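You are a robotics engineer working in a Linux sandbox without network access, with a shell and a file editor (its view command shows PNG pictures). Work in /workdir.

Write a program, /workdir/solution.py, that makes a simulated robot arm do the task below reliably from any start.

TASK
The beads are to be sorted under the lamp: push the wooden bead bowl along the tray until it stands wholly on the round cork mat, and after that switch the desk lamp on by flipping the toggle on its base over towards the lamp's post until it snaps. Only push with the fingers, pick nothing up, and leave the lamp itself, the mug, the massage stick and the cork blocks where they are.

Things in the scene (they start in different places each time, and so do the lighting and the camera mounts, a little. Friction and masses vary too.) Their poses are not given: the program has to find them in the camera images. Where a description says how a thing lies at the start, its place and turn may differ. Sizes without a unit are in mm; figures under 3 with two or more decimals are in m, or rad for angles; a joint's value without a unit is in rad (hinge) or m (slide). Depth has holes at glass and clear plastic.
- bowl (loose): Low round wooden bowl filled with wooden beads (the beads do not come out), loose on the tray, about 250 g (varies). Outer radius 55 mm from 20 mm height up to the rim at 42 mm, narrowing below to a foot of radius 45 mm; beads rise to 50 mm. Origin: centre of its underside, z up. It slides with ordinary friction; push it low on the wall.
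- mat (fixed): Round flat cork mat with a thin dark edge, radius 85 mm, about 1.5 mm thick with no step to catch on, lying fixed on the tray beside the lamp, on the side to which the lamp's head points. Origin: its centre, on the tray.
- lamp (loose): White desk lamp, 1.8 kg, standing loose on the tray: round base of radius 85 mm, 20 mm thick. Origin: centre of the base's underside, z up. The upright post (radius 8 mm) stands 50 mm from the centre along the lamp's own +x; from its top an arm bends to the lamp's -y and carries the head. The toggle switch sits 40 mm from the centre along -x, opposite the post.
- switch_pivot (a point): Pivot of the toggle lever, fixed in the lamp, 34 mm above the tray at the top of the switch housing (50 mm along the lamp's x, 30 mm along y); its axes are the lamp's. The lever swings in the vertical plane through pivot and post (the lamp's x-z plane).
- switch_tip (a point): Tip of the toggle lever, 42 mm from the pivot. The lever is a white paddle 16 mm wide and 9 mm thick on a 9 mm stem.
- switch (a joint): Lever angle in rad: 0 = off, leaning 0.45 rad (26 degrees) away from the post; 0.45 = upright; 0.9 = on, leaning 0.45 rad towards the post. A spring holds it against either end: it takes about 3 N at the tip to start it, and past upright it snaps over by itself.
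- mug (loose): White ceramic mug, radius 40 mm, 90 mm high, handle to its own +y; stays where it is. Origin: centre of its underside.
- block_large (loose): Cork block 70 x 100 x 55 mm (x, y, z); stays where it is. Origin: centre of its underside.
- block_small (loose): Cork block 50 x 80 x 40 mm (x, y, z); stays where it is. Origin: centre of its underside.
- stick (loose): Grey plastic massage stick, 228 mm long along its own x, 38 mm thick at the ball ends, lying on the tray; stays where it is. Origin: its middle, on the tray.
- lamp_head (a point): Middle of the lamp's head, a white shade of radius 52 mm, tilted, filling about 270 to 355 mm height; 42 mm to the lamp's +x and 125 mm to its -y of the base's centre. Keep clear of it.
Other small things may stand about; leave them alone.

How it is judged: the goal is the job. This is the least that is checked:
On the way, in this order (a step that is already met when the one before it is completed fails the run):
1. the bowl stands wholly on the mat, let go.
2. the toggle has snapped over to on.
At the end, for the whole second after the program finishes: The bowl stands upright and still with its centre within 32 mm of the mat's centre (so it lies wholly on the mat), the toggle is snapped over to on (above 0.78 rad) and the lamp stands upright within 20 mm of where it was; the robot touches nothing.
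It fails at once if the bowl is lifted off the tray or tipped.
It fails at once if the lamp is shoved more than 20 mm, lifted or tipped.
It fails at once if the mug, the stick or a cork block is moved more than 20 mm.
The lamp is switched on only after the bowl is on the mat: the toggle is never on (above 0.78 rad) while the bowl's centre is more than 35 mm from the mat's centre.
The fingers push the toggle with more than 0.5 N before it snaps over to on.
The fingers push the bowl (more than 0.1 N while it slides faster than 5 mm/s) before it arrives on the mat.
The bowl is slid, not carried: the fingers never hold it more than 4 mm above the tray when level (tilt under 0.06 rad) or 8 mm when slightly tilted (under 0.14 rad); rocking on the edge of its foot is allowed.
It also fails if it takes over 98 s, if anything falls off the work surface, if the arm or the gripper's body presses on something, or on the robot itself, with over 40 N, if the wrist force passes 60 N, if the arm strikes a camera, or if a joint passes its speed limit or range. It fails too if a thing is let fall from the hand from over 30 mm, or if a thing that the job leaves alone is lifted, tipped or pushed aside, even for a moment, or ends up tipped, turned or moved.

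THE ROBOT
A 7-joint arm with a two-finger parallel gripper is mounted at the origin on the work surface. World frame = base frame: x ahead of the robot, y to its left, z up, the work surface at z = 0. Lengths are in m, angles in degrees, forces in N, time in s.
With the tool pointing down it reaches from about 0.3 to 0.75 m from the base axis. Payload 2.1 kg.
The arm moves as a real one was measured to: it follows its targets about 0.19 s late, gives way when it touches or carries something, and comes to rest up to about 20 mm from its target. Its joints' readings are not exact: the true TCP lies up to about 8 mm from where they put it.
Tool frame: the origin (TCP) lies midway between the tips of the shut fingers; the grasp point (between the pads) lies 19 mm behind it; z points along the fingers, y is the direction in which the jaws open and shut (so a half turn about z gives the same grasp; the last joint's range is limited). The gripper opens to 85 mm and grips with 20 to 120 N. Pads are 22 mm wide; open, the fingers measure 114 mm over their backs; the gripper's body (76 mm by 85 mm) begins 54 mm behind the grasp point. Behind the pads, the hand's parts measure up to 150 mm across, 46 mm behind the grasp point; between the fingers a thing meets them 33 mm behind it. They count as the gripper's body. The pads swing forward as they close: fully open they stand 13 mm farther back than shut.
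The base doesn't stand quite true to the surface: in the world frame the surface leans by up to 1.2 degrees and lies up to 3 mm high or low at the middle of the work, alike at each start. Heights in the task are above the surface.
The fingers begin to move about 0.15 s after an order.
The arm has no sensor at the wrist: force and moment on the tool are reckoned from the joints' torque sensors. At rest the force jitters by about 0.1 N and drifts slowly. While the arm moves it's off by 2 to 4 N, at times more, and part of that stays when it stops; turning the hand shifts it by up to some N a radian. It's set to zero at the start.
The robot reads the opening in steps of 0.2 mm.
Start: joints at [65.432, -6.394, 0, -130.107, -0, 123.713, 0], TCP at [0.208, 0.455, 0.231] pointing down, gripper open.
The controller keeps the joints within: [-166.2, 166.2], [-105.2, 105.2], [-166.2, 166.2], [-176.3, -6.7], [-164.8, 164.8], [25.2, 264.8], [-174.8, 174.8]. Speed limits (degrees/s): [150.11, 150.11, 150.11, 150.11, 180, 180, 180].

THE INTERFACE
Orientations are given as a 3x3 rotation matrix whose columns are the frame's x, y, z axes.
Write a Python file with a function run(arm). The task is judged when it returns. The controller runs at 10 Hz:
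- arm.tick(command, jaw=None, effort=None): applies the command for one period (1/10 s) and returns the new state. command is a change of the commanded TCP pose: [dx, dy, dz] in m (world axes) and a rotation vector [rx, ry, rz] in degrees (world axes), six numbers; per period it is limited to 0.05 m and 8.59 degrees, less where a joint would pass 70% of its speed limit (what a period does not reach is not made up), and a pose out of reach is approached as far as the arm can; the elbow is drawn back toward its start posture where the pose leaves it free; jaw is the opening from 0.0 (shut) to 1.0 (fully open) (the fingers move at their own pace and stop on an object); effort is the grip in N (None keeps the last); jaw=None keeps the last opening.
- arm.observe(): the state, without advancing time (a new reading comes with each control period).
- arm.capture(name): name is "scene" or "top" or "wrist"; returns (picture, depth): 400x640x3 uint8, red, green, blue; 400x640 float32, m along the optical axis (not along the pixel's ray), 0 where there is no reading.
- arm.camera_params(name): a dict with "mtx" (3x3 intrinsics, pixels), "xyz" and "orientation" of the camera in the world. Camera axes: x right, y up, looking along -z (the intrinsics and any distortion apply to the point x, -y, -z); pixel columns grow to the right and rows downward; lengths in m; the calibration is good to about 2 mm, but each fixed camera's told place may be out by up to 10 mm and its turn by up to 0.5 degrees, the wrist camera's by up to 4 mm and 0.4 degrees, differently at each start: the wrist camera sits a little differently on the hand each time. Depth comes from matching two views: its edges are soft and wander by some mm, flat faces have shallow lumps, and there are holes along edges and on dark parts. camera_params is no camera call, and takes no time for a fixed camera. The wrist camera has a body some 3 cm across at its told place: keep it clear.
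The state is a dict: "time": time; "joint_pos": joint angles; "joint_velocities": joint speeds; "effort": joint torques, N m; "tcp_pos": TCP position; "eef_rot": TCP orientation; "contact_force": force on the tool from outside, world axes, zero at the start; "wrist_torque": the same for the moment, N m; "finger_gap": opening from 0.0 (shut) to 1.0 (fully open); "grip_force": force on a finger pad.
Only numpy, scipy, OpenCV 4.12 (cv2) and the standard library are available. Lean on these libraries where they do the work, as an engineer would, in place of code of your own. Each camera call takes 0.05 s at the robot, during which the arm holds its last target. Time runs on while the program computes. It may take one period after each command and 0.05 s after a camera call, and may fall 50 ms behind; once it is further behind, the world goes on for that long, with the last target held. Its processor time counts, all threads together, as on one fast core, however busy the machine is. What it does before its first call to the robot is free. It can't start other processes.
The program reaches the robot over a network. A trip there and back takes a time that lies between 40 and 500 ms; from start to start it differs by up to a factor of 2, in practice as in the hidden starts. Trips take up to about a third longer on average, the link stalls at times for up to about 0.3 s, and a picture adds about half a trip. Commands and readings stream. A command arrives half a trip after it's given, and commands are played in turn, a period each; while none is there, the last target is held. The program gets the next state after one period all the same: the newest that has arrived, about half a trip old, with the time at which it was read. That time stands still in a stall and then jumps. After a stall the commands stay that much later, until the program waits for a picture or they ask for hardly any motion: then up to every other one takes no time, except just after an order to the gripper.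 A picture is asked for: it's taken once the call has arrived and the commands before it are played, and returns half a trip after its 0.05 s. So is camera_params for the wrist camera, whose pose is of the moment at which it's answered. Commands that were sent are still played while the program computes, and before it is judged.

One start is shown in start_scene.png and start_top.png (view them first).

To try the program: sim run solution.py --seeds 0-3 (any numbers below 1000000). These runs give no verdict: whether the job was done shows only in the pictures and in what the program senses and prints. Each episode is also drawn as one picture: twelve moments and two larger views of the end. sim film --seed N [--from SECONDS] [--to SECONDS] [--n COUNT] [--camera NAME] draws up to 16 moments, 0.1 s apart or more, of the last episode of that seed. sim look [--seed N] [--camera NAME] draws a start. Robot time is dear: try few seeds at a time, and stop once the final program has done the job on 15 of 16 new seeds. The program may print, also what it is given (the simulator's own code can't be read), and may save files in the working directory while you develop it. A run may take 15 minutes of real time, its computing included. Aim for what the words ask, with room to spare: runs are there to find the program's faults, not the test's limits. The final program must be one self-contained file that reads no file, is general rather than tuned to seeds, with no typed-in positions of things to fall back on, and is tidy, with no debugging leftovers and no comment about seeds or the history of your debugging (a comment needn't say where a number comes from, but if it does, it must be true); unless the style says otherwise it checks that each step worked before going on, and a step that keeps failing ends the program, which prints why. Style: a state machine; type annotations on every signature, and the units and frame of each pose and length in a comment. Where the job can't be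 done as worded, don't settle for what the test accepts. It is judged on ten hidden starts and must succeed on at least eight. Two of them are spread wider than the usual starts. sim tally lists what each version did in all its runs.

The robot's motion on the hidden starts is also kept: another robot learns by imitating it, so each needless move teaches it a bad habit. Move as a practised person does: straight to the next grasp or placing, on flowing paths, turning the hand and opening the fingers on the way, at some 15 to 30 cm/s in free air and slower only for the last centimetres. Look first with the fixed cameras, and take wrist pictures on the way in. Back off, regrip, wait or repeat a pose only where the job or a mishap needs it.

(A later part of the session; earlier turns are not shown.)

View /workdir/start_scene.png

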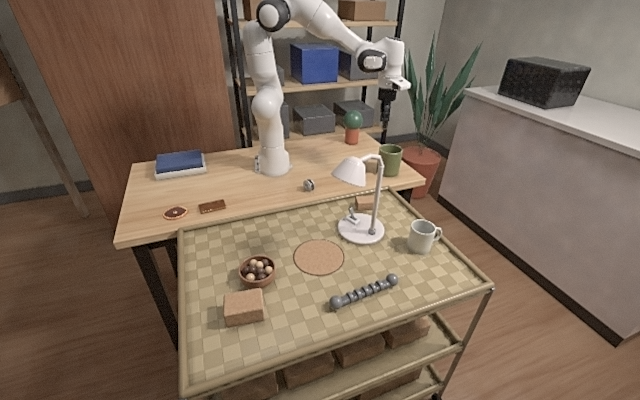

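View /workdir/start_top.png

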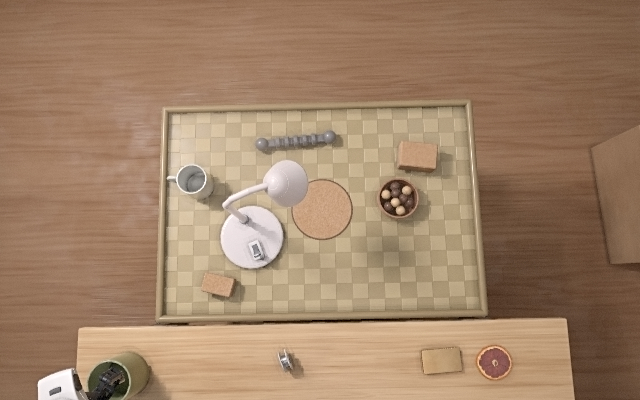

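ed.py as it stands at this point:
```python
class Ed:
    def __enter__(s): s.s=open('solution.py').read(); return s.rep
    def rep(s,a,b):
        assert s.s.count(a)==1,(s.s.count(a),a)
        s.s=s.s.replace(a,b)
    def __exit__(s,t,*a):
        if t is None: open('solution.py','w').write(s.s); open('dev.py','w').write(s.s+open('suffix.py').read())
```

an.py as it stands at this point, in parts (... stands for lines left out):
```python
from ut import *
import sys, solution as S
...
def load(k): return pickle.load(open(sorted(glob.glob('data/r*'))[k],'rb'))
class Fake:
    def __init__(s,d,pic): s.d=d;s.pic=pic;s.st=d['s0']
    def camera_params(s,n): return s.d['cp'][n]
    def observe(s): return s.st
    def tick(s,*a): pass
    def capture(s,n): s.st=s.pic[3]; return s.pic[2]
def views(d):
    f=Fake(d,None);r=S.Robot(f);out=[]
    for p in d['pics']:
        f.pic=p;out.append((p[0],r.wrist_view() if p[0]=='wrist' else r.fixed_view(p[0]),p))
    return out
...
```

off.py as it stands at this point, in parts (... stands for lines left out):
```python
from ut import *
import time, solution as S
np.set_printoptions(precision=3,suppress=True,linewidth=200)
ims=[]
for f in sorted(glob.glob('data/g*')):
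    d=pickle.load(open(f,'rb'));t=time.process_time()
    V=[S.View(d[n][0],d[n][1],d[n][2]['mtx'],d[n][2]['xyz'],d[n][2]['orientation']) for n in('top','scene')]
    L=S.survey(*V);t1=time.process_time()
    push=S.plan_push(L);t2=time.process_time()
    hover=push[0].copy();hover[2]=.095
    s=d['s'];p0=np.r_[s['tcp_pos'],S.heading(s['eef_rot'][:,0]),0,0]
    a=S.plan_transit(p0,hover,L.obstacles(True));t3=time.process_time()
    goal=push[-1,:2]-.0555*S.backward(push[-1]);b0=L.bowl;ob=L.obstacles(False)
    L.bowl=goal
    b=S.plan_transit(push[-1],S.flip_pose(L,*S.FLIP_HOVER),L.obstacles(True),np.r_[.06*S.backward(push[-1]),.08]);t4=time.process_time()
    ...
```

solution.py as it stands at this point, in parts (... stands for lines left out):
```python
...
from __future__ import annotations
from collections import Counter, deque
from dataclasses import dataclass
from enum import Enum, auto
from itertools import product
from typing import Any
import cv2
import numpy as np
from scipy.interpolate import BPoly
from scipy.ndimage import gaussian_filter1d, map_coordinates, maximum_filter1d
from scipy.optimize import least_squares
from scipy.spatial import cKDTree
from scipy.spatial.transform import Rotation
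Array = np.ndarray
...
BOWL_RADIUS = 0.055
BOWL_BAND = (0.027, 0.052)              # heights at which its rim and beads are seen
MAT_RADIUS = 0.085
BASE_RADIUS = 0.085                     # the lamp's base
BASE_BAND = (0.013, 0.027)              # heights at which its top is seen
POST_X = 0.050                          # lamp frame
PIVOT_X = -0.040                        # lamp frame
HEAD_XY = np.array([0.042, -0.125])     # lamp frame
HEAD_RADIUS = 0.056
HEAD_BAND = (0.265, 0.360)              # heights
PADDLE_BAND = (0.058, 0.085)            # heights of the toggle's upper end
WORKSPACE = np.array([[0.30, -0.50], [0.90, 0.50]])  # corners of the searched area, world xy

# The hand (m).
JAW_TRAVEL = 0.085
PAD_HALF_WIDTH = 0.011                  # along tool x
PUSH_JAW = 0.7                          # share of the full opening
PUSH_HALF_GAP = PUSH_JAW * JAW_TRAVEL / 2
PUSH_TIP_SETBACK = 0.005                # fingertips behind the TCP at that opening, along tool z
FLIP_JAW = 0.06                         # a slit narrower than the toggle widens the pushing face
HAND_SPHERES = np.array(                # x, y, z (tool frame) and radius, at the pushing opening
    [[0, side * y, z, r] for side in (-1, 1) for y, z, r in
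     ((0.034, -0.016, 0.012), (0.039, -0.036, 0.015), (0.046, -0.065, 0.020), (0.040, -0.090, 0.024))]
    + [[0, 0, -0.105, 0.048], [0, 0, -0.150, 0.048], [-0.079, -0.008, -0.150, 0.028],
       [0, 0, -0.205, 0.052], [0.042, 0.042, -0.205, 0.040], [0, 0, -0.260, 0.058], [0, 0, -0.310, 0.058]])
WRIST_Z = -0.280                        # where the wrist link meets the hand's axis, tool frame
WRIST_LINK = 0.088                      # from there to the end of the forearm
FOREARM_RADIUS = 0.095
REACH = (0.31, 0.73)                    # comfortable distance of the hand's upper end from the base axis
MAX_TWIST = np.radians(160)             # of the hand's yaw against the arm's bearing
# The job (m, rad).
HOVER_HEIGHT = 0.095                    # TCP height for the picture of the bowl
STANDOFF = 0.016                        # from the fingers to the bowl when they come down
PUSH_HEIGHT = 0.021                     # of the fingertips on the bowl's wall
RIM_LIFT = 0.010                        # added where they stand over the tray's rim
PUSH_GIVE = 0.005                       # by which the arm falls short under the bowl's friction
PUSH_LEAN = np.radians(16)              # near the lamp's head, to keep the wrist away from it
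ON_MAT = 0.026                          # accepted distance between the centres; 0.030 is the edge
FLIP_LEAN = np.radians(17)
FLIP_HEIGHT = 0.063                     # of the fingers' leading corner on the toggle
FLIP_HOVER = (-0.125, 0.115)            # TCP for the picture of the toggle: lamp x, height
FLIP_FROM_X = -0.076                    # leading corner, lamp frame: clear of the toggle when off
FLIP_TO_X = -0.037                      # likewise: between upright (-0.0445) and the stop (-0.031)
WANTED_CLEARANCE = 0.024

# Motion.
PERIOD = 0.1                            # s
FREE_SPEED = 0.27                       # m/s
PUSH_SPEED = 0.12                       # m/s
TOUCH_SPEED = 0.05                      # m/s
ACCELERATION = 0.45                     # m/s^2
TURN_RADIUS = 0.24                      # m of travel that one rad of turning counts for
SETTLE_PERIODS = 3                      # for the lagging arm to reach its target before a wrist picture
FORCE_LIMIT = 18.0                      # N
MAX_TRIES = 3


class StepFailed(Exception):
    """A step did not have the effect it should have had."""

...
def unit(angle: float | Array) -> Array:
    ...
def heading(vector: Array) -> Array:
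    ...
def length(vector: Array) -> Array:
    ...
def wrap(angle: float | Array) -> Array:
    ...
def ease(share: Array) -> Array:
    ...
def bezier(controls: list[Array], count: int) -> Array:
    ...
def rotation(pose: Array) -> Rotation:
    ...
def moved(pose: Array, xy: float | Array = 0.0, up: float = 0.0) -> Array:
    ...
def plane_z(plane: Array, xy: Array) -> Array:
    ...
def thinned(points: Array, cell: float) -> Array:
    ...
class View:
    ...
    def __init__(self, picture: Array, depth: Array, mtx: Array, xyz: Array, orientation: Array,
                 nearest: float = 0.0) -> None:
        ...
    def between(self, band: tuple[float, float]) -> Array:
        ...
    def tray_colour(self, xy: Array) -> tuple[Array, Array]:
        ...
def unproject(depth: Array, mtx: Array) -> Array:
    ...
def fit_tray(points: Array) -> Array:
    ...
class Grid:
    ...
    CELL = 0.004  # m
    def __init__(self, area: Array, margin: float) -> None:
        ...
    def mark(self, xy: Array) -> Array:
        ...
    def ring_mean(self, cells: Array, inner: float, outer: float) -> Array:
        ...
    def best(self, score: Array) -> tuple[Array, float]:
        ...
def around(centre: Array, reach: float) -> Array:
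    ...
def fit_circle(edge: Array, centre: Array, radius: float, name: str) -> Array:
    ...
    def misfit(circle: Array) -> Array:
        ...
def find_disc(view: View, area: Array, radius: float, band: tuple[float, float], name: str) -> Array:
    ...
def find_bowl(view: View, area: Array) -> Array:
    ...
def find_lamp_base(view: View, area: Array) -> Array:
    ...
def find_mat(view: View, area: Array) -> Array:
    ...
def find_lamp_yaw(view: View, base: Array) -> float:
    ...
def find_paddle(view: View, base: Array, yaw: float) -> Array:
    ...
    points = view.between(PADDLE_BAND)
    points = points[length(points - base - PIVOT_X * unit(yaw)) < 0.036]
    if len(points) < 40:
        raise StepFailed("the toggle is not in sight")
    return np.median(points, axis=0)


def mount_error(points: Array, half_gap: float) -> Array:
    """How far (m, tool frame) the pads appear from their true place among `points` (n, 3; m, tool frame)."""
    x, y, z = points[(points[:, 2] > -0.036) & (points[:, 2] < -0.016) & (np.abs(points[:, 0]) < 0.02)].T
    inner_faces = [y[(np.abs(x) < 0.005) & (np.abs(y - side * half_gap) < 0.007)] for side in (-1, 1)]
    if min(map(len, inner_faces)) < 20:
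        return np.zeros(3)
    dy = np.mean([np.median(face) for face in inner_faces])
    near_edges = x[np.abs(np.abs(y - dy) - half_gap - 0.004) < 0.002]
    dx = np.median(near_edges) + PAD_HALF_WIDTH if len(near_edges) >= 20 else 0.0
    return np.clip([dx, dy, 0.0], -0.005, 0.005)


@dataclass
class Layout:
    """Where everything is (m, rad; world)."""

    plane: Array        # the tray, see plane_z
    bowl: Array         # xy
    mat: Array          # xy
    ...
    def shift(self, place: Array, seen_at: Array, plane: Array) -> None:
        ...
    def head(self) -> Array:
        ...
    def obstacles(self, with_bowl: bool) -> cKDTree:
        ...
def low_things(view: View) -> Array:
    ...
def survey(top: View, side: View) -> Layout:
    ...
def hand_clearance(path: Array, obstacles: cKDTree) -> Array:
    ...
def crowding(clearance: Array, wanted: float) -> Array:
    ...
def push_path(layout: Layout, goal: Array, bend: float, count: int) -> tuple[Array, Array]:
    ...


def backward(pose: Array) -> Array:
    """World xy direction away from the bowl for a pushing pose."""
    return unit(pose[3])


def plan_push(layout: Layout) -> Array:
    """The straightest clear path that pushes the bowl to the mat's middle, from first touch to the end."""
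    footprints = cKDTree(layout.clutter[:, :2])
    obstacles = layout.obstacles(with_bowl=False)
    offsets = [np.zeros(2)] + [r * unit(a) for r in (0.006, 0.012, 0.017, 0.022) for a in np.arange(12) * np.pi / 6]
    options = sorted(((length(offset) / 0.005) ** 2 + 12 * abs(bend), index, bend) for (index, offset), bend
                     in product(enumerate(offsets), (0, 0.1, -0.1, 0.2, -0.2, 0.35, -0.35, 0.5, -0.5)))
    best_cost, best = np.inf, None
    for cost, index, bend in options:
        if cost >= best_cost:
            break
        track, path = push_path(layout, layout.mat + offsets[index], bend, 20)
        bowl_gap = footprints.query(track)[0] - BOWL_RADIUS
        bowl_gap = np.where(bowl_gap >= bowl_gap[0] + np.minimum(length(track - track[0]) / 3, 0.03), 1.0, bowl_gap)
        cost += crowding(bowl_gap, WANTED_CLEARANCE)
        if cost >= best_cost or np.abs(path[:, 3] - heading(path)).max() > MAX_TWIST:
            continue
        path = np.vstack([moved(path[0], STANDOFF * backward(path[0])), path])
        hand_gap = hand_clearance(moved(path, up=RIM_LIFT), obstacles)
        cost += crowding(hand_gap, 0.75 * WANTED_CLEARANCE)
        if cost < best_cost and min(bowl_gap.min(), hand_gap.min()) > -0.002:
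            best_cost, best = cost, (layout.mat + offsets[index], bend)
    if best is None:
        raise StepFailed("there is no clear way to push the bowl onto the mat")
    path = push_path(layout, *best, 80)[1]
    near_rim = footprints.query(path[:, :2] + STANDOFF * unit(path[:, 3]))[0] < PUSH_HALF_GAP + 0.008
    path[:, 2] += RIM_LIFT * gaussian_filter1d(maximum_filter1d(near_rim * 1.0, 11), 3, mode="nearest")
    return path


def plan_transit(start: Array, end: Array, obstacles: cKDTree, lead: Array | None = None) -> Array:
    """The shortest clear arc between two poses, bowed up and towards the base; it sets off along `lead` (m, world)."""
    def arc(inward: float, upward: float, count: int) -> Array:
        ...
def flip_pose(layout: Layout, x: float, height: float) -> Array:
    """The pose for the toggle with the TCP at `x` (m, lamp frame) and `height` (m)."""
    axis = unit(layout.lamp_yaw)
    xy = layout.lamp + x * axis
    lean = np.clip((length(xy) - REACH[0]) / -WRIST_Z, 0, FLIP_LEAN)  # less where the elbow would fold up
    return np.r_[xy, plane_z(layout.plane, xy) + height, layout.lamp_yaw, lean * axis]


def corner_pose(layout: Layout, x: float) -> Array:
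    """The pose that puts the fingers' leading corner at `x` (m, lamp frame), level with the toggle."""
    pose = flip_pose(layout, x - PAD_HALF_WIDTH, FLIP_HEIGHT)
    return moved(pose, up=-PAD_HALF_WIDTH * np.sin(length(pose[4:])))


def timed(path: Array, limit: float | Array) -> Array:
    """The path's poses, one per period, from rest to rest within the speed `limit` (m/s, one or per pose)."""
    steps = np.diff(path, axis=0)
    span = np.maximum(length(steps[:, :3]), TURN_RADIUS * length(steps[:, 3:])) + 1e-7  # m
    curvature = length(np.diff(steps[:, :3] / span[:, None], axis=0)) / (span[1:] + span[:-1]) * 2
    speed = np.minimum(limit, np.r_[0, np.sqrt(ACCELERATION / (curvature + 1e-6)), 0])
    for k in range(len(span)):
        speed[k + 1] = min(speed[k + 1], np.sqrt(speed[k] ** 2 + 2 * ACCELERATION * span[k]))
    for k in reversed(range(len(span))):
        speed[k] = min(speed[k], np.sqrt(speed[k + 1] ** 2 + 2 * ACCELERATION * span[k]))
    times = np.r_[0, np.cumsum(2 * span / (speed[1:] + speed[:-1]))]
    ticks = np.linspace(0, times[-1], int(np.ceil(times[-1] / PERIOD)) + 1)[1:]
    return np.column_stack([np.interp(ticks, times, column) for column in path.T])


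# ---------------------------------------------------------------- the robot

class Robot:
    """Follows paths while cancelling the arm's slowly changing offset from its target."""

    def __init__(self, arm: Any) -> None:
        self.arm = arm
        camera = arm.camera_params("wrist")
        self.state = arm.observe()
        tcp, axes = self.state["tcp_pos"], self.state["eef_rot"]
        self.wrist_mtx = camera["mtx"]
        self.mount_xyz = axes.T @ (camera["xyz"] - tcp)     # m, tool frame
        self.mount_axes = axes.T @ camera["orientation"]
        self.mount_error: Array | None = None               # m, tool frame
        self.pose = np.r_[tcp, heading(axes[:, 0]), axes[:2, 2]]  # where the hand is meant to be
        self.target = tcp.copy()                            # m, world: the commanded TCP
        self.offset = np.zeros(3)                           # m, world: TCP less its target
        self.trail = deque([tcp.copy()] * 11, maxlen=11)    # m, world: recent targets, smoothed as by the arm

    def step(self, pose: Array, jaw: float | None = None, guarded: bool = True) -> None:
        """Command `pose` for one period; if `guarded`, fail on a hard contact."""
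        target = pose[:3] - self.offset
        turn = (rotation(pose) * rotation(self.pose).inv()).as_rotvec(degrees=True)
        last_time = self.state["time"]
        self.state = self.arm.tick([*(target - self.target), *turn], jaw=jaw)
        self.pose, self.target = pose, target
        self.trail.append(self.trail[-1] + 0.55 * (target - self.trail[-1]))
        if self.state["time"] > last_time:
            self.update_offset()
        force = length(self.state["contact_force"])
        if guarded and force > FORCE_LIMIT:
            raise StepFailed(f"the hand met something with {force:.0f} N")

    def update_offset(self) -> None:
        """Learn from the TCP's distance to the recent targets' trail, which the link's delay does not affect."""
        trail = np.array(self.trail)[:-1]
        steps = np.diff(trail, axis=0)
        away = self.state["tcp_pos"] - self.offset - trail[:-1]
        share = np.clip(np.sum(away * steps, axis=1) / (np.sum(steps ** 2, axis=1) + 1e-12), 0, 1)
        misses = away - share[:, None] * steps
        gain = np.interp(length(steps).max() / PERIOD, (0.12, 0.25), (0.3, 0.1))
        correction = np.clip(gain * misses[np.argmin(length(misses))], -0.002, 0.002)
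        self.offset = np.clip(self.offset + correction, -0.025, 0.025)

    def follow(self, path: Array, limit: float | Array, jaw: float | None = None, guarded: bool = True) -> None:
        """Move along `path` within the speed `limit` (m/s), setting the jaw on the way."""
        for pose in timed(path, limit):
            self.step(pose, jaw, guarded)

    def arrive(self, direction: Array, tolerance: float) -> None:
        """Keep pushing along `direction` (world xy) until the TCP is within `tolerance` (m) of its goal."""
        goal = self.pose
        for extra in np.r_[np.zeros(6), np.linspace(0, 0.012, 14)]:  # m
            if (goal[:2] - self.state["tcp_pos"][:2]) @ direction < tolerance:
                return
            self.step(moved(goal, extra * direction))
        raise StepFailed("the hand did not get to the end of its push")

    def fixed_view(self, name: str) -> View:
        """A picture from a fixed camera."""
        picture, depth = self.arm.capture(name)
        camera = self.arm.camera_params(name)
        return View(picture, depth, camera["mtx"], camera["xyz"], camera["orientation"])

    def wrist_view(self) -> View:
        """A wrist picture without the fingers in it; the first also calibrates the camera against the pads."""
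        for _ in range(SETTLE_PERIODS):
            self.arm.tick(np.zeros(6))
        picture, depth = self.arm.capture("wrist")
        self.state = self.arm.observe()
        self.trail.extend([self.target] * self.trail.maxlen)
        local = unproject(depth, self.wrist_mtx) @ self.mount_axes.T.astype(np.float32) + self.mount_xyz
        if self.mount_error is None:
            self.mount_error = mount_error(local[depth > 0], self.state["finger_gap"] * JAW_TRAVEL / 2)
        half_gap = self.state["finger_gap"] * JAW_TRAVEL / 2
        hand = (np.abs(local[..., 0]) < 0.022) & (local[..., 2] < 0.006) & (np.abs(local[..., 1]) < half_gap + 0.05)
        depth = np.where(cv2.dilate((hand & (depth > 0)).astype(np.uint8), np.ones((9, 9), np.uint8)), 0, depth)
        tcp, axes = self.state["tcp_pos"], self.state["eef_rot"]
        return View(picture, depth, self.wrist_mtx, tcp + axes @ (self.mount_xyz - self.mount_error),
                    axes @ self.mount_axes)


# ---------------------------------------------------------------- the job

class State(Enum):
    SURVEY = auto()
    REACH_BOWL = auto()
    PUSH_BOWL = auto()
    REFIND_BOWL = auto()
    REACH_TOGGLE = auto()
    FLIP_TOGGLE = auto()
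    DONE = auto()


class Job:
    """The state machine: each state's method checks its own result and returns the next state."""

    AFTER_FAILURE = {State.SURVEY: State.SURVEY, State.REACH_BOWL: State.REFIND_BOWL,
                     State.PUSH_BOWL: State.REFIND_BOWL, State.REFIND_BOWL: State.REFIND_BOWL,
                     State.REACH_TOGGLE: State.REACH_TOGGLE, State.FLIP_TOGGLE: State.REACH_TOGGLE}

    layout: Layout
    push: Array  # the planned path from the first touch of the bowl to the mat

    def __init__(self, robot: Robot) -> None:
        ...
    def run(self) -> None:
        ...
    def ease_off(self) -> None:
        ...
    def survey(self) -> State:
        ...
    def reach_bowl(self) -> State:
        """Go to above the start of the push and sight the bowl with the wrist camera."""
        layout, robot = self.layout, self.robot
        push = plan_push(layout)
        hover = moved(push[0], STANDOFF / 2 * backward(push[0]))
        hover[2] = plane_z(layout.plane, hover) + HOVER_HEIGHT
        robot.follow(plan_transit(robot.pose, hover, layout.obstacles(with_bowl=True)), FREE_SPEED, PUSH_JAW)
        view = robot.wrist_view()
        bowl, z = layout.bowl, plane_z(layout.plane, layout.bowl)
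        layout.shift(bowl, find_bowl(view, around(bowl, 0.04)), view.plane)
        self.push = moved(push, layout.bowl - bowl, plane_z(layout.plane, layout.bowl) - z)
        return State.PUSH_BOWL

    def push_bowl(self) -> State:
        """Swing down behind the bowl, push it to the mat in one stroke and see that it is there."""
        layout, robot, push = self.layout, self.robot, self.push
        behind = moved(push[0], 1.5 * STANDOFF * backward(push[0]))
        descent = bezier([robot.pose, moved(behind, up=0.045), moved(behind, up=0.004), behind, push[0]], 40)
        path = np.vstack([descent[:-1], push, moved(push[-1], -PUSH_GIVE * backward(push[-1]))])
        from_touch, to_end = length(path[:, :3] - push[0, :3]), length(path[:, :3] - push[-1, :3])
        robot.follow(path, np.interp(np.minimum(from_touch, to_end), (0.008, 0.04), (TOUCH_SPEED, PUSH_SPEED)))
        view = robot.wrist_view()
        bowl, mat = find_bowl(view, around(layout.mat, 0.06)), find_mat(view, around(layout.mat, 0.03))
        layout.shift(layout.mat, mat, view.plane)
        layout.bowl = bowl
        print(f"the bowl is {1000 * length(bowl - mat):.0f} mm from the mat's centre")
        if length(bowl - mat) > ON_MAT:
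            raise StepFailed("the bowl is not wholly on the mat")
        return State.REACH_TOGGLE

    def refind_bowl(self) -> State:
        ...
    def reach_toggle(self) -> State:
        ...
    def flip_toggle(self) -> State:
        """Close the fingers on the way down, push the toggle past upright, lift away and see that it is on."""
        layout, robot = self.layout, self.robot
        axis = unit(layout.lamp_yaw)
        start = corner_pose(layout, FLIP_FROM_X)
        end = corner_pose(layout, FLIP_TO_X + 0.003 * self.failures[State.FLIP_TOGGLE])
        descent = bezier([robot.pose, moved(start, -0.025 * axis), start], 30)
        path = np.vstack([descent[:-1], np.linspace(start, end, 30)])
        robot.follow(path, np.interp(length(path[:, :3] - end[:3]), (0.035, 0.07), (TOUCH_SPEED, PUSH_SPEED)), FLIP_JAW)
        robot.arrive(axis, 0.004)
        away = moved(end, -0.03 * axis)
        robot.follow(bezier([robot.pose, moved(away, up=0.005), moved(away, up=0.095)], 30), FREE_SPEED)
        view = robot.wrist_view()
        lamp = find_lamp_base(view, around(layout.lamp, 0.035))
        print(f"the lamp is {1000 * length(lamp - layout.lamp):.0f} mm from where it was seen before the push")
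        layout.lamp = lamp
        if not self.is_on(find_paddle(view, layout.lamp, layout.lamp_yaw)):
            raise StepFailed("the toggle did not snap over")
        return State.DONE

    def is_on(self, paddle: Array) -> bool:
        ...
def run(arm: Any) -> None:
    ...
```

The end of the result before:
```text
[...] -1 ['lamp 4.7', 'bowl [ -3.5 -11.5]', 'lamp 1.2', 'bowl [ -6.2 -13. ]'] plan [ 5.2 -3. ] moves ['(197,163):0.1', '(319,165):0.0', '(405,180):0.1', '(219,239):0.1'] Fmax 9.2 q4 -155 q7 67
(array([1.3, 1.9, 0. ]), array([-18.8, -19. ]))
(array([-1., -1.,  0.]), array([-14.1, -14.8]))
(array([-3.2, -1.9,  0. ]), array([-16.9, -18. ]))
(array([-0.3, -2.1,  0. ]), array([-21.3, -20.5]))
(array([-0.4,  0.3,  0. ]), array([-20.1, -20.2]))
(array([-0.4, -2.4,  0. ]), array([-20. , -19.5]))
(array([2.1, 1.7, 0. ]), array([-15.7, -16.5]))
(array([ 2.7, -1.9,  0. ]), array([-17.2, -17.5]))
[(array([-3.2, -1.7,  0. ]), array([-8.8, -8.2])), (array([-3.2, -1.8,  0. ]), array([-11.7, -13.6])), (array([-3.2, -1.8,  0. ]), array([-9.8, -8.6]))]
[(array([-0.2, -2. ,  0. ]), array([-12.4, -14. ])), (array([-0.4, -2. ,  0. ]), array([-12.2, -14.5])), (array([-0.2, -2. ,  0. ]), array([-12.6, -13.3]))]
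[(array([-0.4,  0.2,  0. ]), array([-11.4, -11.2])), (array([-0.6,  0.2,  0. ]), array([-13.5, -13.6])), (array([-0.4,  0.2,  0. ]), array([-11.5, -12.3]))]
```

```bash
cd /workdir; python3 -c "
from an import *
for k in (-3,-2,-1):
  d=load(k);p=d['s0']['tcp_pos'].copy();tr=[p.copy()]*12;o=[];pics=[x[1] for x in d['pics']];lt=0
  for i,(c,s,pose,off) in enumerate(d['ticks']):
    if i in pics: tr+= [p.copy()]*12;o.append('|')
    p=p+c[:3];tr.append(tr[-1]+.55*(p-tr[-1]));T=np.array(tr[-12:])[::-1];a=np.arange(0,11,.1);Q=np.c_[[np.interp(a,range(12),x) for x in T.T]].T
    j=np.argmin(S.length(Q-s['tcp_pos']+off));v=S.length(Q[min(j+5,109)]-Q[max(j-5,0)])*10
    if v>.03:o.append('%.1f%s%s'%(a[j],'*' if v>.18 else '','S' if s['time']==lt else ''))
    lt=s['time']
  print(' '.join(o),'\n')
"
```

```text
| 4.7 4.6 4.2 3.9* 3.9* 3.7* 3.6* 3.6* 3.6* 3.5* 3.6* 3.5* 3.5* 3.5* 3.5* 3.4* 3.5* 3.6* 3.5* 3.8* 3.7* 4.4* 3.9* 3.8* 3.8* 3.9* 3.8* 3.9* 3.8* 3.9* 4.0* 3.9* 3.9* 3.9* 3.7* 3.7* | 0.5 1.7 2.7 3.5 3.8 3.9 3.8 3.8 3.7 3.3 3.0 3.0 2.7 2.8 2.9 3.6 4.3 4.7 4.7 4.5 4.3 4.3 4.2 4.1 4.0 3.9 3.9 3.8 3.7 3.7 3.7 3.8 3.7 3.6 3.8 3.8 3.7 3.7 3.7 3.7 3.5 3.4 3.4 3.5 3.5 3.5 3.5 3.6 3.7 3.8 4.2 4.6 5.2 5.9 6.8 7.8 8.7 9.7 | 0.7 1.7 2.7 3.6 4.3 4.8 4.9 4.9 4.8 4.6 4.4 4.6 4.5 5.0 5.7 6.5 4.7 4.5 4.4 4.4* 4.2* 4.2* 4.1* 4.0* 3.9* 3.9* 4.3* 3.8* | 0.7 1.7 2.7 3.5 3.7 3.7 3.6* 3.5* 3.4* 3.4* 3.5* 3.6* 3.7* 3.6* 3.6* 3.6* 3.7* 3.8* 3.8* 3.8* 3.8* 3.9* 3.9* 3.9* | 1.4 2.4 3.2 3.7 3.9 4.0 4.0 3.9 3.9 3.8 3.6 3.5 3.5 3.3 3.5 4.2 4.6 4.7 4.3 5.4 5.1 4.8 4.5 

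| 4.9 4.7 4.4 4.1 4.0* 3.9* 3.7* 3.6* 3.7* 3.6* 3.6* 3.6* 3.6* 3.5* 3.5* 3.5* 3.6* 3.8* 3.7* 3.8* 3.9* 3.8* 3.8* 3.9* 3.8* 3.9* 3.9* 3.9* 3.9* 3.9* 4.0* 4.1* 4.0* 4.0* 3.9* 3.7 3.4 3.1 | 3.9 4.0 4.1 3.9 3.8 3.7 3.5 3.5 3.2 3.2 3.4 4.0 4.6 4.8 5.0 4.8 4.7 4.6 4.3 4.2 4.0 4.0 4.0 4.1 4.2 3.9 3.8 3.8 3.9 4.0 4.1 4.0 4.0 4.0 4.1 4.2 4.2 4.2 4.4 4.4 4.8 | 4.0 4.3 4.4 4.4 4.4 4.5 4.4 5.4S 3.6 3.5 3.8 4.1 4.4 4.2 4.1 4.1 4.0 4.2 4.0 4.1 4.1 4.2 4.3 4.4 4.6 | 4.9 4.8 4.7 4.6 4.5 4.4 4.4 4.2 4.0 4.1 4.1 4.1 4.3 5.0 5.2 5.0 4.9 6.3 6.3 5.9 5.7 5.4 5.1 

| 4.3 4.0 3.6 3.5* 3.4* 3.3* 3.1* 3.0* 3.1* 3.0* 3.0* 3.0* 3.0* 2.9* 2.9* 3.0* 3.1* 3.1* 3.1* 3.3* 3.2* 3.2* 3.2* 3.3* 3.3* 3.3* 3.4* 3.3* 3.3* 3.3* 3.2* 3.2* 3.3* 3.3* 3.4* 3.3* 3.2 3.3 3.1 2.9 | 3.6 3.6 3.5 3.2 3.1 2.7 2.8 2.8 3.0 3.3 3.8 4.4 5.3 5.5 5.5 5.2 4.9 4.7 4.8 4.7 4.7 4.6 4.5 4.5 4.7 4.7 4.6 4.6 4.5 4.5 4.5 4.4 4.3 4.5 4.5 4.6 4.4 4.5 4.5 4.4 4.3 4.3 4.4 4.3 4.2 4.1 4.1 4.1 4.0 4.1 4.2 5.0 6.0S | 3.5 3.5 3.4 3.4 3.3 3.4 3.3 3.0* 2.9* 2.6* 2.3* 2.1 2.2 2.2* 2.3* 2.4* 2.4* 2.6* 2.6 2.6 2.9 3.0 3.2 | 4.0 4.0 3.8 3.7 3.7 3.8 3.6 3.7 3.7 3.6 3.6 3.7 4.2 4.8 5.1 5.1 5.1 5.4 0.7 10.4 4.3 4.3 4.2 3.9 3.6 3.4 3.5
```

```bash
cd /workdir; python3 an.py -1 1 | sed -n '50,145p' | cut -c1-125
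```

```text
45 5.92 [ 641.8 -404.2   98.7] meas [ 648.6 -400.5   92.2] off [-6.5 -4.1  3.2] F [-1.6 -1.   0.7] 0.70 q7 37
46 6.02 [ 641.6 -406.1   97.2] meas [ 648.6 -400.6   92.3] off [-4.5 -3.   1.3] F [-1.8 -1.6  0.9] 0.70 q7 37
47 6.12 [ 641.1 -410.4   92.3] meas [ 648.6 -400.7   92.3] off [-3.  -2.   0.2] F [-1.8 -1.5  0.7] 0.70 q7 37
48 6.22 [ 640.5 -415.6   82.8] meas [ 648.4 -400.9   92. ] off [-1.9 -1.4 -0.6] F [-1.8 -1.1  0.7] 0.70 q7 37
49 6.33 [ 640.1 -419.2   71.5] meas [ 647.2 -402.8   90.8] off [-1.2 -0.9 -1.2] F [-2.  -0.7  2.2] 0.70 q7 37
50 6.42 [ 639.7 -420.9   61. ] meas [ 644.6 -406.4   87.5] off [-0.9 -0.7 -1.7] F [-2.1 -1.3  2.4] 0.70 q7 37
51 6.52 [ 639.2 -420.7   51.8] meas [ 640.6 -410.8   81.2] off [-1.1 -0.4 -2. ] F [-1.5 -2.8  2.1] 0.70 q7 37
52 6.63 [ 638.3 -418.2   44.5] meas [ 635.4 -414.9   69.7] off [-1.8 -0.  -2. ] F [ 0.4 -2.7  1.3] 0.70 q7 37
53 6.72 [ 636.9 -413.1   40.6] meas [ 632.9 -416.4   59.9] off [-3.3  0.5 -2. ] F [-2.  -2.3 -0.7] 0.70 q7 37
54 6.83 [ 635.5 -407.9   39.5] meas [ 632.5 -416.3   49.5] off [-4.8  1.  -1.9] F [-1.5 -2.2 -0.1] 0.70 q7 37
55 6.92 [ 634.2 -403.1   39.2] meas [ 633.6 -414.7   43.5] off [-5.5  1.  -1.8] F [-2.4 -3.1  0. ] 0.70 q7 37
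56 7.03 [ 633.  -398.3   39.2] meas [ 636.1 -411.2   39.1] off [-5.6  0.7 -2.2] F [-3.1 -2.6 -0.4] 0.70 q7 37
57 7.12 [ 631.6 -393.4   39.1] meas [ 638.7 -407.6   38.1] off [-4.8  0.4 -3. ] F [-1.9 -2.7  1.3] 0.70 q7 38
58 7.23 [ 630.2 -388.    39. ] meas [ 640.7 -403.8   37.4] off [-3.4  0.3 -3.4] F [-3.1 -1.6  1.9] 0.70 q7 38
59 7.33 [ 628.5 -381.5   38.8] meas [ 641.9 -400.7   36.6] off [-1.8  0.3 -3.7] F [-1.8 -0.5  0.6] 0.70 q7 39
60 7.43 [ 626.4 -373.5   38.3] meas [ 642.3 -399.1   36.1] off [-0.3  0.6 -4.1] F [-2.  -3.3  2.6] 0.70 q7 39
61 7.53 [ 623.7 -363.5   36.9] meas [ 642.  -398.2   35.9] off [ 1.   0.8 -4.5] F [-2.9 -4.6  2.6] 0.70 q7 40
62 7.63 [ 620.8 -352.3   34.4] meas [ 640.4 -394.2   35.5] off [ 1.9  0.9 -4.9] F [-0.3 -5.2  2.9] 0.70 q7 40
63 7.73 [ 617.8 -341.1   31.6] meas [ 638.4 -387.9   35.1] off [ 2.3  1.  -5.2] F [-2.3 -4.3  2.9] 0.70 q7 41
64 7.83 [ 614.8 -329.7   29.6] meas [ 634.7 -379.1   34.4] off [ 2.6  1.2 -5.7] F [-0.8 -6.   0.6] 0.70 q7 41
65 7.92 [ 611.7 -318.2   28.6] meas [ 631.3 -368.5   33.9] off [ 2.9  1.3 -6.3] F [-2.4 -5.3  1.4] 0.70 q7 42
66 8.03 [ 608.7 -306.6   28.3] meas [ 628.3 -355.6   33.4] off [ 3.4  1.4 -6.6] F [ 0.1 -7.   3. ] 0.70 q7 43
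67 8.12 [ 605.6 -295.1   28.1] meas [ 626.  -345.1   33.2] off [ 4.3  1.8 -6.5] F [-3.  -6.5  2.7] 0.70 q7 44
68 8.23 [ 602.6 -283.5   28. ] meas [ 622.8 -332.4   33. ] off [ 5.3  2.2 -5.9] F [-0.5 -7.2  1.7] 0.70 q7 44
69 8.32 [ 599.5 -272.    27.9] meas [ 619.8 -321.3   32.8] off [ 6.2  2.6 -5. ] F [-0.6 -6.8  4.6] 0.70 q7 45
70 8.43 [ 596.4 -260.4   27.8] meas [ 616.2 -309.3   32.6] off [ 7.   2.9 -4.2] F [-1.4 -6.1  3.1] 0.70 q7 46
71 8.53 [ 593.4 -248.9   27.7] meas [ 612.1 -296.8   32.3] off [ 7.6  3.1 -3.6] F [ 0.5 -7.6  5.2] 0.70 q7 47
72 8.63 [ 590.3 -237.3   27.5] meas [ 608.4 -285.9   32.1] off [ 8.   3.2 -3.3] F [-1.6 -6.9  3. ] 0.70 q7 48
73 8.72 [ 587.3 -225.8   27.4] meas [ 604.9 -276.1   31.8] off [ 8.2  3.3 -3. ] F [ 1.  -5.3  3.3] 0.70 q7 49
74 8.82 [ 584.2 -214.2   27.3] meas [ 601.  -265.1   31.3] off [ 8.4  3.4 -2.7] F [-0.8 -4.7  1. ] 0.70 q7 49
75 8.93 [ 581.2 -202.7   27.2] meas [ 596.9 -252.7   30.6] off [ 8.5  3.4 -2.5] F [-1.1 -5.2  3.6] 0.70 q7 50
76 9.03 [ 578.1 -191.1   27.1] meas [ 593.5 -241.9   30.2] off [ 8.6  3.5 -2.2] F [-1.1 -5.2  3.9] 0.70 q7 51
77 9.13 [ 575.  -179.6   26.9] meas [ 589.7 -229.1   29.8] off [ 8.7  3.5 -2. ] F [-0.6 -6.9  3.9] 0.70 q7 52
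78 9.23 [ 572.  -168.    26.8] meas [ 586.2 -217.2   29.5] off [ 8.8  3.6 -1.7] F [-0.8 -7.1  3.1] 0.70 q7 53
79 9.32 [ 568.9 -156.5   26.7] meas [ 583.1 -206.1   29.2] off [ 8.9  3.6 -1.5] F [-0.4 -6.6  2.4] 0.70 q7 54
80 9.43 [ 565.9 -144.9   26.6] meas [ 579.1 -193.1   28.9] off [ 9.   3.6 -1.3] F [-2.  -5.6  4.8] 0.70 q7 55
81 9.53 [ 562.8 -133.4   26.5] meas [ 575.1 -181.5   28.5] off [ 9.   3.6 -1.1] F [-1.2 -4.6  3.4] 0.70 q7 56
82 9.62 [ 559.8 -121.8   26.4] meas [ 571.7 -171.4   28.1] off [ 8.7  3.6 -1. ] F [-0.9 -5.8  3.3] 0.70 q7 56
83 9.72 [ 556.7 -110.3   26.2] meas [ 568.5 -160.4   27.5] off [ 8.4  3.5 -1. ] F [-3.3 -7.1  3.3] 0.70 q7 56
84 9.82 [553.6 -98.7  26.1] meas [ 566.  -150.1   26.8] off [ 8.1  3.4 -1. ] F [-0.1 -6.3  4.4] 0.70 q7 56
85 9.93 [550.6 -87.2  26. ] meas [ 563.2 -136.5   25.8] off [ 8.   3.4 -1.1] F [-0.3 -5.4  3.8] 0.70 q7 56
86 10.03 [547.5 -75.7  25.9] meas [ 561.4 -125.5   24.8] off [ 8.1  3.4 -1.4] F [-0.7 -5.7  3.7] 0.70 q7 56
87 10.12 [544.5 -64.1  25.8] meas [ 559.3 -113.3   23.8] off [ 8.6  3.5 -1.8] F [-1.4 -4.6  2.9] 0.70 q7 56
88 10.22 [541.4 -52.6  25.6] meas [ 556.8 -101.3   23.3] off [ 9.1  3.6 -2.3] F [-1.1 -4.3  1.2] 0.70 q7 56
89 10.33 [538.4 -41.   25.5] meas [553.7 -88.4  22.9] off [ 9.6  3.7 -2.8] F [-0.5 -7.6  1.9] 0.70 q7 55
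90 10.43 [535.3 -29.5  25.4] meas [550.7 -76.6  22.5] off [10.   3.8 -3.2] F [-0.7 -3.9  2.4] 0.70 q7 55
91 10.53 [532.2 -17.9  25.3] meas [547.8 -65.7  22.2] off [10.3  3.9 -3.6] F [-0.5 -6.2  2. ] 0.70 q7 55
92 10.63 [529.3  -6.8  25.2] meas [544.  -52.7  21.9] off [10.5  4.  -4. ] F [-0.4 -6.2  2. ] 0.70 q7 54
93 10.73 [526.9   2.2  25.1] meas [539.8 -40.6  21.7] off [10.7  4.  -4.5] F [-2.1 -5.8  0.3] 0.70 q7 54
94 10.83 [525.    9.6  25. ] meas [535.1 -28.5  21.5] off [10.6  4.  -5. ] F [-0.6 -2.5  0.8] 0.70 q7 54
95 10.93 [523.4  15.5  24.9] meas [530.4 -17.2  21.5] off [10.3  4.  -5.5] F [ 0.1 -2.   0.8] 0.70 q7 54
96 11.03 [522.   20.6  24.9] meas [526.3  -7.9  21.6] off [ 9.8  3.8 -6. ] F [-0.1 -1.2 -1.5] 0.70 q7 54
97 11.13 [520.8  25.4  24.8] meas [522.    1.2  21.8] off [ 9.   3.6 -6.3] F [-1.  -3.3 -1. ] 0.70 q7 55
98 11.23 [520.1  27.8  24.8] meas [519.    7.7  21.9] off [ 8.   3.3 -6.7] F [-1.8 -3.2 -1.7] 0.70 q7 55
99 11.33 [519.5  30.2  24.8] meas [516.9  12.8  22.3] off [ 6.9  3.  -7. ] F [ 0.2 -5.9 -1.2] 0.70 q7 55
100 11.37 [519.5  30.2  24.8] meas [516.4  14.3  22.5] off [ 6.9  3.  -7. ] F [ 0.2 -5.6 -1.5] 0.70 q7 55
101 11.37 [519.5  30.2  24.8] meas [516.4  14.3  22.5] off [ 6.9  3.  -7. ] F [ 0.2 -5.6 -1.5] 0.70 q7 55
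102 12.28 [519.5  30.2  24.8] meas [515.   21.9  23.8] off [ 6.9  3.  -7. ] F [ 0.7 -6.3 -1.5] 0.70 q7 56
103 12.37 [519.9  28.7  27. ] meas [515.   21.9  23.8] off [ 5.9  1.  -7.2] F [ 0.5 -6.2 -1.4] 0.70 q7 56
104 12.47 [520.7  25.3  32.1] meas [515.   21.9  23.9] off [ 5.  -0.7 -7.5] F [ 0.4 -6.2 -1.7] 0.70 q7 56
105 12.57 [521.3  20.   41.6] meas [515.3  21.8  24.4] off [ 4.4 -1.8 -7.8] F [-0.9 -4.2 -1.5] 0.70 q7 56
106 12.67 [520.4  16.3  53.5] meas [516.5  21.5  26.3] off [ 4.  -2.6 -8. ] F [ 0.4 -2.1 -0.6] 0.70 q7 56
107 12.77 [517.4  16.6  63.2] meas [519.4  20.3  31.3] off [ 3.9 -3.1 -8. ] F [-1.9 -1.1 -0.4] 0.70 q7 56
108 12.88 [512.4  21.   71.9] meas [522.2  18.3  40.7] off [ 4.2 -3.3 -8.2] F [-0.6 -0.8 -0.7] 0.70 q7 56
109 12.97 [504.6  30.4  80.2] meas [523.2  17.3  51.1] off [ 5.  -3.2 -8.2] F [-3.2 -1.7 -0. ] 0.70 q7 56
110 13.07 [494.5  44.9  87.5] meas [523.5  18.1  63. ] off [ 6.  -3.  -8.1] F [-0.9 -3.3  0.8] 0.70 q7 56
111 13.18 [483.9  61.6  93.3] meas [520.2  22.9  73.9] off [ 7.3 -3.1 -7.6] F [ 0.8 -4.3  1. ] 0.70 q7 56
112 13.28 [474.   78.6  97.9] meas [511.4  34.8  82.2] off [ 8.3 -3.1 -6.9] F [-1.8 -5.4  1.1] 0.70 q7 55
113 13.38 [464.7  95.4 101.7] meas [499.8  53.   89.9] off [ 9.1 -2.8 -6.5] F [-1.5 -3.2  0.5] 0.70 q7 54
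114 13.47 [456.4 111.3 104.9] meas [489.7  71.9  95.8] off [ 9.8 -2.3 -6.4] F [-0.3 -3.8 -0.5] 0.70 q7 52
115 13.57 [448.6 126.8 107.8] meas [478.   92.5 100.6] off [10.8 -1.7 -6.3] F [-0.9 -2.3  1.6] 0.70 q7 49
116 13.68 [441.2 142.3 110.5] meas [464.9 113.6 104.4] off [11.8 -1.1 -6.2] F [-0.4 -3.6 -0.6] 0.70 q7 46
117 13.78 [434.  158.2 113.1] meas [453.5 130.6 107.3] off [12.6 -0.6 -6.2] F [-1.8 -0.4  1.1] 0.70 q7 44
118 13.87 [426.9 174.9 115.5] meas [443.9 143.9 109.7] off [13.  -0.3 -6.3] F [-0.3 -3.7  0.8] 0.70 q7 42
119 13.97 [419.8 193.1 117.9] meas [433.8 158.2 112.6] off [13.1 -0.3 -6.4] F [ 0.7 -2.  -0.9] 0.70 q7 41
120 14.07 [413.  212.2 120. ] meas [425.1 172.4 115.1] off [12.8 -0.4 -6.5] F [ 0.2 -3.  -1. ] 0.70 q7 41
121 14.18 [406.7 232.3 121.6] meas [416.4 188.3 117.8] off [12.2 -0.7 -6.4] F [-2.8 -3.5  0.6] 0.70 q7 41
122 14.28 [401.9 251.4 122.1] meas [408.  205.4 120.6] off [11.4 -1.  -6.3] F [-1.7 -1.6  1.8] 0.70 q7 43
123 14.36 [399.1 266.5 121.6] meas [401.2 220.6 122.8] off [10.5 -1.4 -6.1] F [-1.1 -4.  -0.8] 0.70 q7 45
124 14.47 [397.8 277.3 120.4] meas [391.7 239.7 124.1] off [ 9.4 -1.7 -5.8] F [-1.4 -0.6  1. ] 0.70 q7 48
125 14.57 [397.3 283.6 119.3] meas [384.5 256.1 125.4] off [ 7.6 -2.1 -5.4] F [-2.1 -2.7 -0.9] 0.70 q7 51
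126 14.66 [397.2 285.9 118.8] meas [382.1 266.2 127.3] off [ 5.6 -2.3 -4.8] F [-1.6 -1.8 -0. ] 0.70 q7 54
127 14.78 [397.2 285.9 118.8] meas [382.1 276.8 128.9] off [ 5.6 -2.3 -4.8] F [-1.1 -2.1  1. ] 0.70 q7 56
128 14.87 [397.2 285.9 118.8] meas [383.4 282.1 128.4] off [ 5.6 -2.3 -4.8] F [-0.6 -4.   1. ] 0.70 q7 58
129 15.32 [397.2 285.9 118.8] meas [386.9 286.6 123.7] off [ 5.6 -2.3 -4.8] F [-0.1 -2.6  0.2] 0.70 q7 58
130 15.42 [398.2 285.7 116.2] meas [386.8 286.9 123.7] off [ 3.6 -2.  -3.6] F [-0.9 -2.6 -0.2] 0.70 q7 59
131 15.52 [400.1 285.4 111.3] meas [386.7 287.1 123.8] off [ 1.7 -1.8 -2.6] F [-1.4 -2.4  0.4] 0.70 q7 59
132 15.62 [404.  284.7 102.2] meas [387.7 286.4 123.5] off [ 0.3 -1.5 -2. ] F [-2.2 -2.8  0.2] 0.59 q7 59
133 15.72 [409. 284.  92.] meas [390.  284.5 121.5] off [-0.4 -1.5 -1.6] F [-1.9 -2.4  1.3] 0.41 q7 60
134 15.82 [414.9 283.4  82.4] meas [393.9 281.  116.7] off [-0.4 -2.1 -1.7] F [-1.6  0.2  0.5] 0.24 q7 61
135 15.91 [421.3 283.   74.3] meas [399.  278.5 109.9] off [-0.4 -3.5 -1.5] F [-0.2 -0.1  1.8] 0.08 q7 63
136 16.02 [428.  282.8  68.5] meas [405.8 276.6  99.4] off [-0.2 -5.  -1.3] F [-1.4 -2.2  0.6] 0.06 q7 65
137 16.12 [434.7 282.9  65.1] meas [412.3 275.6  88.8] off [ 0.  -6.3 -1. ] F [-1.8  0.5  0.3] 0.06 q7 66
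138 16.21 [440.8 283.1  63.9] meas [418.2 275.8  80. ] off [ 0.1 -7.3 -1. ] F [ 0.2 -2.  -0.3] 0.06 q7 67
139 16.30 [446.1 283.5  63.8] meas [424.1 277.1  73. ] off [ 0.1 -8.  -1.1] F [-0.5 -2.8  0.7] 0.06 q7 67
140 16.42 [450.8 283.8  63.8] meas [431.4 279.9  67.4] off [-0.1 -8.3 -1.3] F [-0.6 -2.6 -0.6] 0.06 q7 67
```

```bash
cd /workdir; python3 - <<'E'
from ed import Ed
import re
s=open('solution.py').read()
def between(a,b): i=s.index(a); return s[i:s.index(b,i)]
with Ed() as rep:
    rep(between("def mount_error(","@dataclass"),'''def mount_error(points: Array) -> Array:
    """How far (m, tool frame) the spread pads appear from their true place among `points` (n, 3; m, tool frame)."""
    x, y, z = points[(np.abs(points[:, 2] + 0.015) < 0.02) & (np.abs(points[:, 0]) < 0.02)].T
    middle = z < -0.018
    faces = [y[middle & (np.abs(x) < 0.005) & (np.abs(y - side * PUSH_HALF_GAP) < 0.007)] for side in (-1, 1)]
    if min(map(len, faces)) < 20:
        return np.zeros(3)
    dy = np.mean([np.median(face) for face in faces])
    edges = np.abs(np.abs(y - dy) - PUSH_HALF_GAP - 0.004) < 0.002  # the pads' narrow sides face the camera
    if np.sum(edges & middle) < 20:
        return np.zeros(3)
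    dx = np.median(x[edges & middle]) + PAD_HALF_WIDTH
    dz = np.percentile(z[edges & (np.abs(x - dx + PAD_HALF_WIDTH) < 0.0015)], 98) - PAD_END_IN_DEPTH
    return np.clip([dx, dy, dz], -0.004, 0.004)


''')
    rep("FLIP_JAW =","PAD_END_IN_DEPTH = -0.010               # tool z at which the pads' depth readings end at that opening\nFLIP_JAW =")
    rep(between("FLIP_HEIGHT =","WANTED_CLEARANCE"),'''FLIP_HOVER = (-0.115, 0.120)            # TCP for the picture of the toggle: lamp x, height
# Lamp x and height of the fingers' leading corner. It rises with the lever, on which the pads would
# jam otherwise, and ends between the lever's upright place (x = -0.0445) and its stop (x = -0.030).
FLIP_STROKE = ((-0.076, 0.056), (-0.064, 0.056), (-0.052, 0.064), (-0.037, 0.064))
''')
    rep(between("def corner_pose(","def timed("),'''def flip_stroke(layout: Layout, extra: float) -> Array:
    """The path that pushes the toggle over, lengthened by `extra` (m)."""
    poses = [flip_pose(layout, x - PAD_HALF_WIDTH, height) for x, height in FLIP_STROKE]
    poses = [moved(pose, up=-PAD_HALF_WIDTH * np.sin(length(pose[4:]))) for pose in poses]
    return bezier([*poses[:-1], moved(poses[-1], extra * unit(layout.lamp_yaw))], 30)


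''')
    rep("ON_MAT = 0.026 ","ON_MAT = 0.028 ")
    rep(between("SETTLE_PERIODS =","FORCE_LIMIT"),"")
    rep("def plan_push(layout: Layout) -> Array:\n    \"\"\"The straightest clear path that pushes the bowl to the mat's middle, from first touch to the end.\"\"\"",
        '''def bowl_clearance(track: Array, footprints: cKDTree) -> Array:
    """The bowl's gap (m) to other things along its track (m, world), except to those it is moving away from."""
    gap = footprints.query(track)[0] - BOWL_RADIUS
    return np.where(gap >= gap[0] + np.minimum(length(track - track[0]) / 3, 0.03), np.inf, gap)


def plan_push(layout: Layout) -> tuple[Array, Array]:
    """The straightest clear path that pushes the bowl to the mat's middle, and the speed (m/s) for each pose."""''')
    rep(between("        bowl_gap = footprints","        cost += crowding(bowl_gap"),"        bowl_gap = bowl_clearance(track, footprints)\n")
    rep("(length(offset) / 0.005) ** 2","(length(offset) / 0.007) ** 2")
    rep("    path = push_path(layout, *best, 80)[1]\n","    track, path = push_path(layout, *best, 80)\n")
    rep('''mode="nearest")
    return path
''','''mode="nearest")
    tight = bowl_clearance(track, footprints) < WANTED_CLEARANCE
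    to_tight = cKDTree(track[tight]).query(track)[0] if tight.any() else np.inf
    to_ends = np.minimum(length(track - track[0]), length(track - track[-1]))
    return path, np.interp(np.minimum(to_ends, to_tight - 0.03), (0.008, 0.04), (TOUCH_SPEED, PUSH_SPEED))
''')
    rep(between("        self.target = tcp.copy()","    def update_offset"),'''        self.speed = 0.0                                    # m/s, measured; infinite while the link stalls
        self.target = tcp.copy()                            # m, world: the commanded TCP
        self.offset = np.zeros(3)                           # m, world: TCP less its target
        self.trail = deque([tcp.copy()] * 11, maxlen=11)    # m, world: recent targets, smoothed as by the arm

    def step(self, pose: Array, jaw: float | None = None, guarded: bool = True) -> None:
        """Command `pose` for one period; if `guarded`, fail on a hard contact."""
        target = pose[:3] - self.offset
        turn = (rotation(pose) * rotation(self.pose).inv()).as_rotvec(degrees=True)
        before, self.state = self.state, self.arm.tick([*(target - self.target), *turn], jaw=jaw)
        self.pose, self.target = pose, target
        self.trail.append(self.trail[-1] + 0.55 * (target - self.trail[-1]))
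        elapsed = self.state["time"] - before["time"]
        self.speed = length(self.state["tcp_pos"] - before["tcp_pos"]) / elapsed if elapsed > 0 else np.inf
        force = length(self.state["contact_force"])
        if guarded and force > FORCE_LIMIT:
            raise StepFailed(f"the hand met something with {force:.0f} N")

''')
    rep(between("        for pose in timed(path, limit):","    def fixed_view"),'''        for pose in timed(path, limit):
            if np.isfinite(self.speed):
                self.update_offset()
            self.step(pose, jaw, guarded)

    def arrive(self, goal: Array, direction: Array, tolerance: float) -> None:
        """End a push along `direction` (world xy) within `tolerance` (m) of the pose `goal`, adding what it lacks."""
        for _ in range(20):
            if (goal[:2] - self.state["tcp_pos"][:2]) @ direction < tolerance:
                return
            self.step(moved(self.pose, 0.0015 * direction) if self.speed < 0.02 else self.pose)
        raise StepFailed("the hand did not get to the end of its push")

    def settle(self) -> None:
        """Let the lagging arm come so near to rest that a picture asked for now has a known pose."""
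        for _ in range(10):
            if self.speed < 0.09 and length(self.state["tcp_pos"] - self.pose[:3]) < 0.028:
                return
            self.step(self.pose)

''')
    rep(between("        for _ in range(SETTLE_PERIODS)","        picture, depth = self.arm.capture(\"wrist\")"),"        self.settle()\n")
    rep('mount_error(local[depth > 0], self.state["finger_gap"] * JAW_TRAVEL / 2)','mount_error(local[depth > 0])')
    rep("    push: Array  # the planned path from the first touch of the bowl to the mat\n","    push: Array         # the planned path from the first touch of the bowl to the mat\n    push_speed: Array   # m/s along it\n")
    rep("        push = plan_push(layout)\n","        push, self.push_speed = plan_push(layout)\n")
    rep(between("        path = np.vstack([descent[:-1], push,","        view = robot.wrist_view()"),'''        descent_speed = np.interp(length(descent[:, :3] - push[0, :3]), (0.008, 0.045), (TOUCH_SPEED, 0.15))
        robot.follow(np.vstack([descent[:-1], push, moved(push[-1], -PUSH_GIVE * backward(push[-1]))]),
                     np.r_[descent_speed[:-1], self.push_speed, TOUCH_SPEED])
        robot.arrive(push[-1], -backward(push[-1]), 0.007)
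''')
    rep(between("        start = corner_pose","        away = moved(end"),'''        stroke = flip_stroke(layout, 0.003 * self.failures[State.FLIP_TOGGLE])
        start, end = stroke[0], stroke[-1]
        path = np.vstack([bezier([robot.pose, moved(start, -0.025 * axis), start], 30)[:-1], stroke])
        speed = np.interp(length(path[:, :3] - end[:3]), (0.04, 0.07), (TOUCH_SPEED, PUSH_SPEED))
        robot.follow(path, speed, FLIP_JAW)
        robot.arrive(end, axis, 0.004)
''')
    rep('''        lamp = find_lamp_base(view, around(layout.lamp, 0.035))
        print(f"the lamp is {1000 * length(lamp - layout.lamp):.0f} mm from where it was seen before the push")
        layout.lamp = lamp
''','''        layout.lamp = find_lamp_base(view, around(layout.lamp, 0.035))
''')
    rep("FORCE_LIMIT = 18.0","FORCE_LIMIT = 22.0")
E
sed -i 's/def tick(s,\*a): pass/def tick(s,*a,**k): return s.st/' an.py; sed -i 's/f=Fake(d,None);r=S.Robot(f);/f=Fake(d,None);r=S.Robot(f);r.settle=lambda:None;/' an.py; sed -i 's/push=S.plan_push(L);/push=S.plan_push(L)[0];/' off.py
sim run dev.py --seeds 6; sim run dev.py --seeds 9-11;python3 ev.py 4
```

```text
seed 6: ran (22.28 s, 0.33 s of it while the program computed)
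  peaks (forces smoothed over 0.04 s; joint_speed as a share of its limit): {'wrist_N': 3.8, 'joint_speed': 0.39}
  printed:
      shift [-4.6  3.2] dz 1.7
      shift [ 4.5 -0.9] dz 1.3
    the bowl is 7 mm from the mat's centre
      shift [6.1 0.9] dz 1.0
    the toggle's end is -19 mm from its pivot towards the post
    the toggle's end is +11 mm from its pivot towards the post
    done: the bowl is on the mat and the lamp is on
    mount [-0.00027035 -0.00196405 -0.004     ]
seed 6 drawn, picture: /workdir/pics/film_13_6.png
1 run
seed 9: ran (18.42 s, 0.29 s of it while the program computed)
  peaks (forces smoothed over 0.04 s; joint_speed as a share of its limit): {'wrist_N': 4.12, 'joint_speed': 0.32}
  printed:
      shift [-13.8  -5.3] dz 0.8
      shift [2.8 2. ] dz -0.2
    the bowl is 6 mm from the mat's centre
      shift [-2.   0.6] dz -1.8
    the toggle's end is -18 mm from its pivot towards the post
    the toggle's end is +13 mm from its pivot towards the post
    done: the bowl is on the mat and the lamp is on
    mount [-0.00045207 -0.00245516 -0.00249504]
seed 10: ran (19.98 s, 0.29 s of it while the program computed)
  peaks (forces smoothed over 0.04 s; joint_speed as a share of its limit): {'wrist_N': 5.11, 'joint_speed': 0.27}
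  printed:
      shift [-2.1 -3. ] dz 10.1
      shift [-0.5 -0.2] dz -2.7
    the bowl is 10 mm from the mat's centre
      shift [ 7.3 -1.3] dz 1.1
    the toggle's end is -19 mm from its pivot towards the post
    the toggle's end is +11 mm from its pivot towards the post
    done: the bowl is on the mat and the lamp is on
    mount [0.00231248 0.00173994 0.00187702]
seed 11: ran (21.31 s, 0.34 s of it while the program computed)
  peaks (forces smoothed over 0.04 s; joint_speed as a share of its limit): {'wrist_N': 3.92, 'joint_speed': 0.35}
  printed:
      shift [ 5.5 -2.4] dz 6.9
      shift [3.1 0.3] dz -1.2
    the bowl is 11 mm from the mat's centre
      shift [9.5 2.2] dz 4.5
    the toggle's end is -19 mm from its pivot towards the post
    the toggle's end is +12 mm from its pivot towards the post
    done: the bowl is on the mat and the lamp is on
    mount [ 0.00278799 -0.00176611  0.00016256]
seed 9 drawn, picture: /workdir/pics/film_16_9.png
seed 10 drawn, picture: /workdir/pics/film_16_10.png
seed 11 drawn, picture: /workdir/pics/film_16_11.png
3 run
-4 ['lamp 2.3', 'bowl [6.5 2.1]', 'lamp 1.8', 'bowl [4.9 1.6]'] plan [17.  0.] moves ['(291,136):0.0', '(193,176):0.1', '(229,243):0.4', '(289,274):0.4'] Fmax 10.9 q4 -164 q7 71
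-3 ['lamp 0.4', 'bowl [-5.  -1.4]', 'lamp 1.0', 'bowl [-1.7  0.4]'] plan [0. 0.] moves ['(299,147):0.1', '(420,160):0.0', '(202,172):0.0', '(232,285):0.1'] Fmax 7.2 q4 -165 q7 78
-2 ['lamp 1.4', 'bowl [-3.4 -4.6]', 'lamp 1.4', 'bowl [-6.  -4.5]'] plan [0. 0.] moves ['(246,174):0.3', '(340,149):0.0', '(408,155):0.2', '(185,162):0.1'] Fmax 6.7 q4 -161 q7 83
-1 ['lamp 0.9', 'bowl [-10.2  -3.5]', 'lamp 0.9', 'bowl [-10.4  -3. ]'] plan [-0.  0.] moves ['(209,144):0.0', '(307,154):0.1', '(416,174):0.0', '(253,194):0.6', '(286,286):0.1'] Fmax 6.2 q4 -156 q7 71
```

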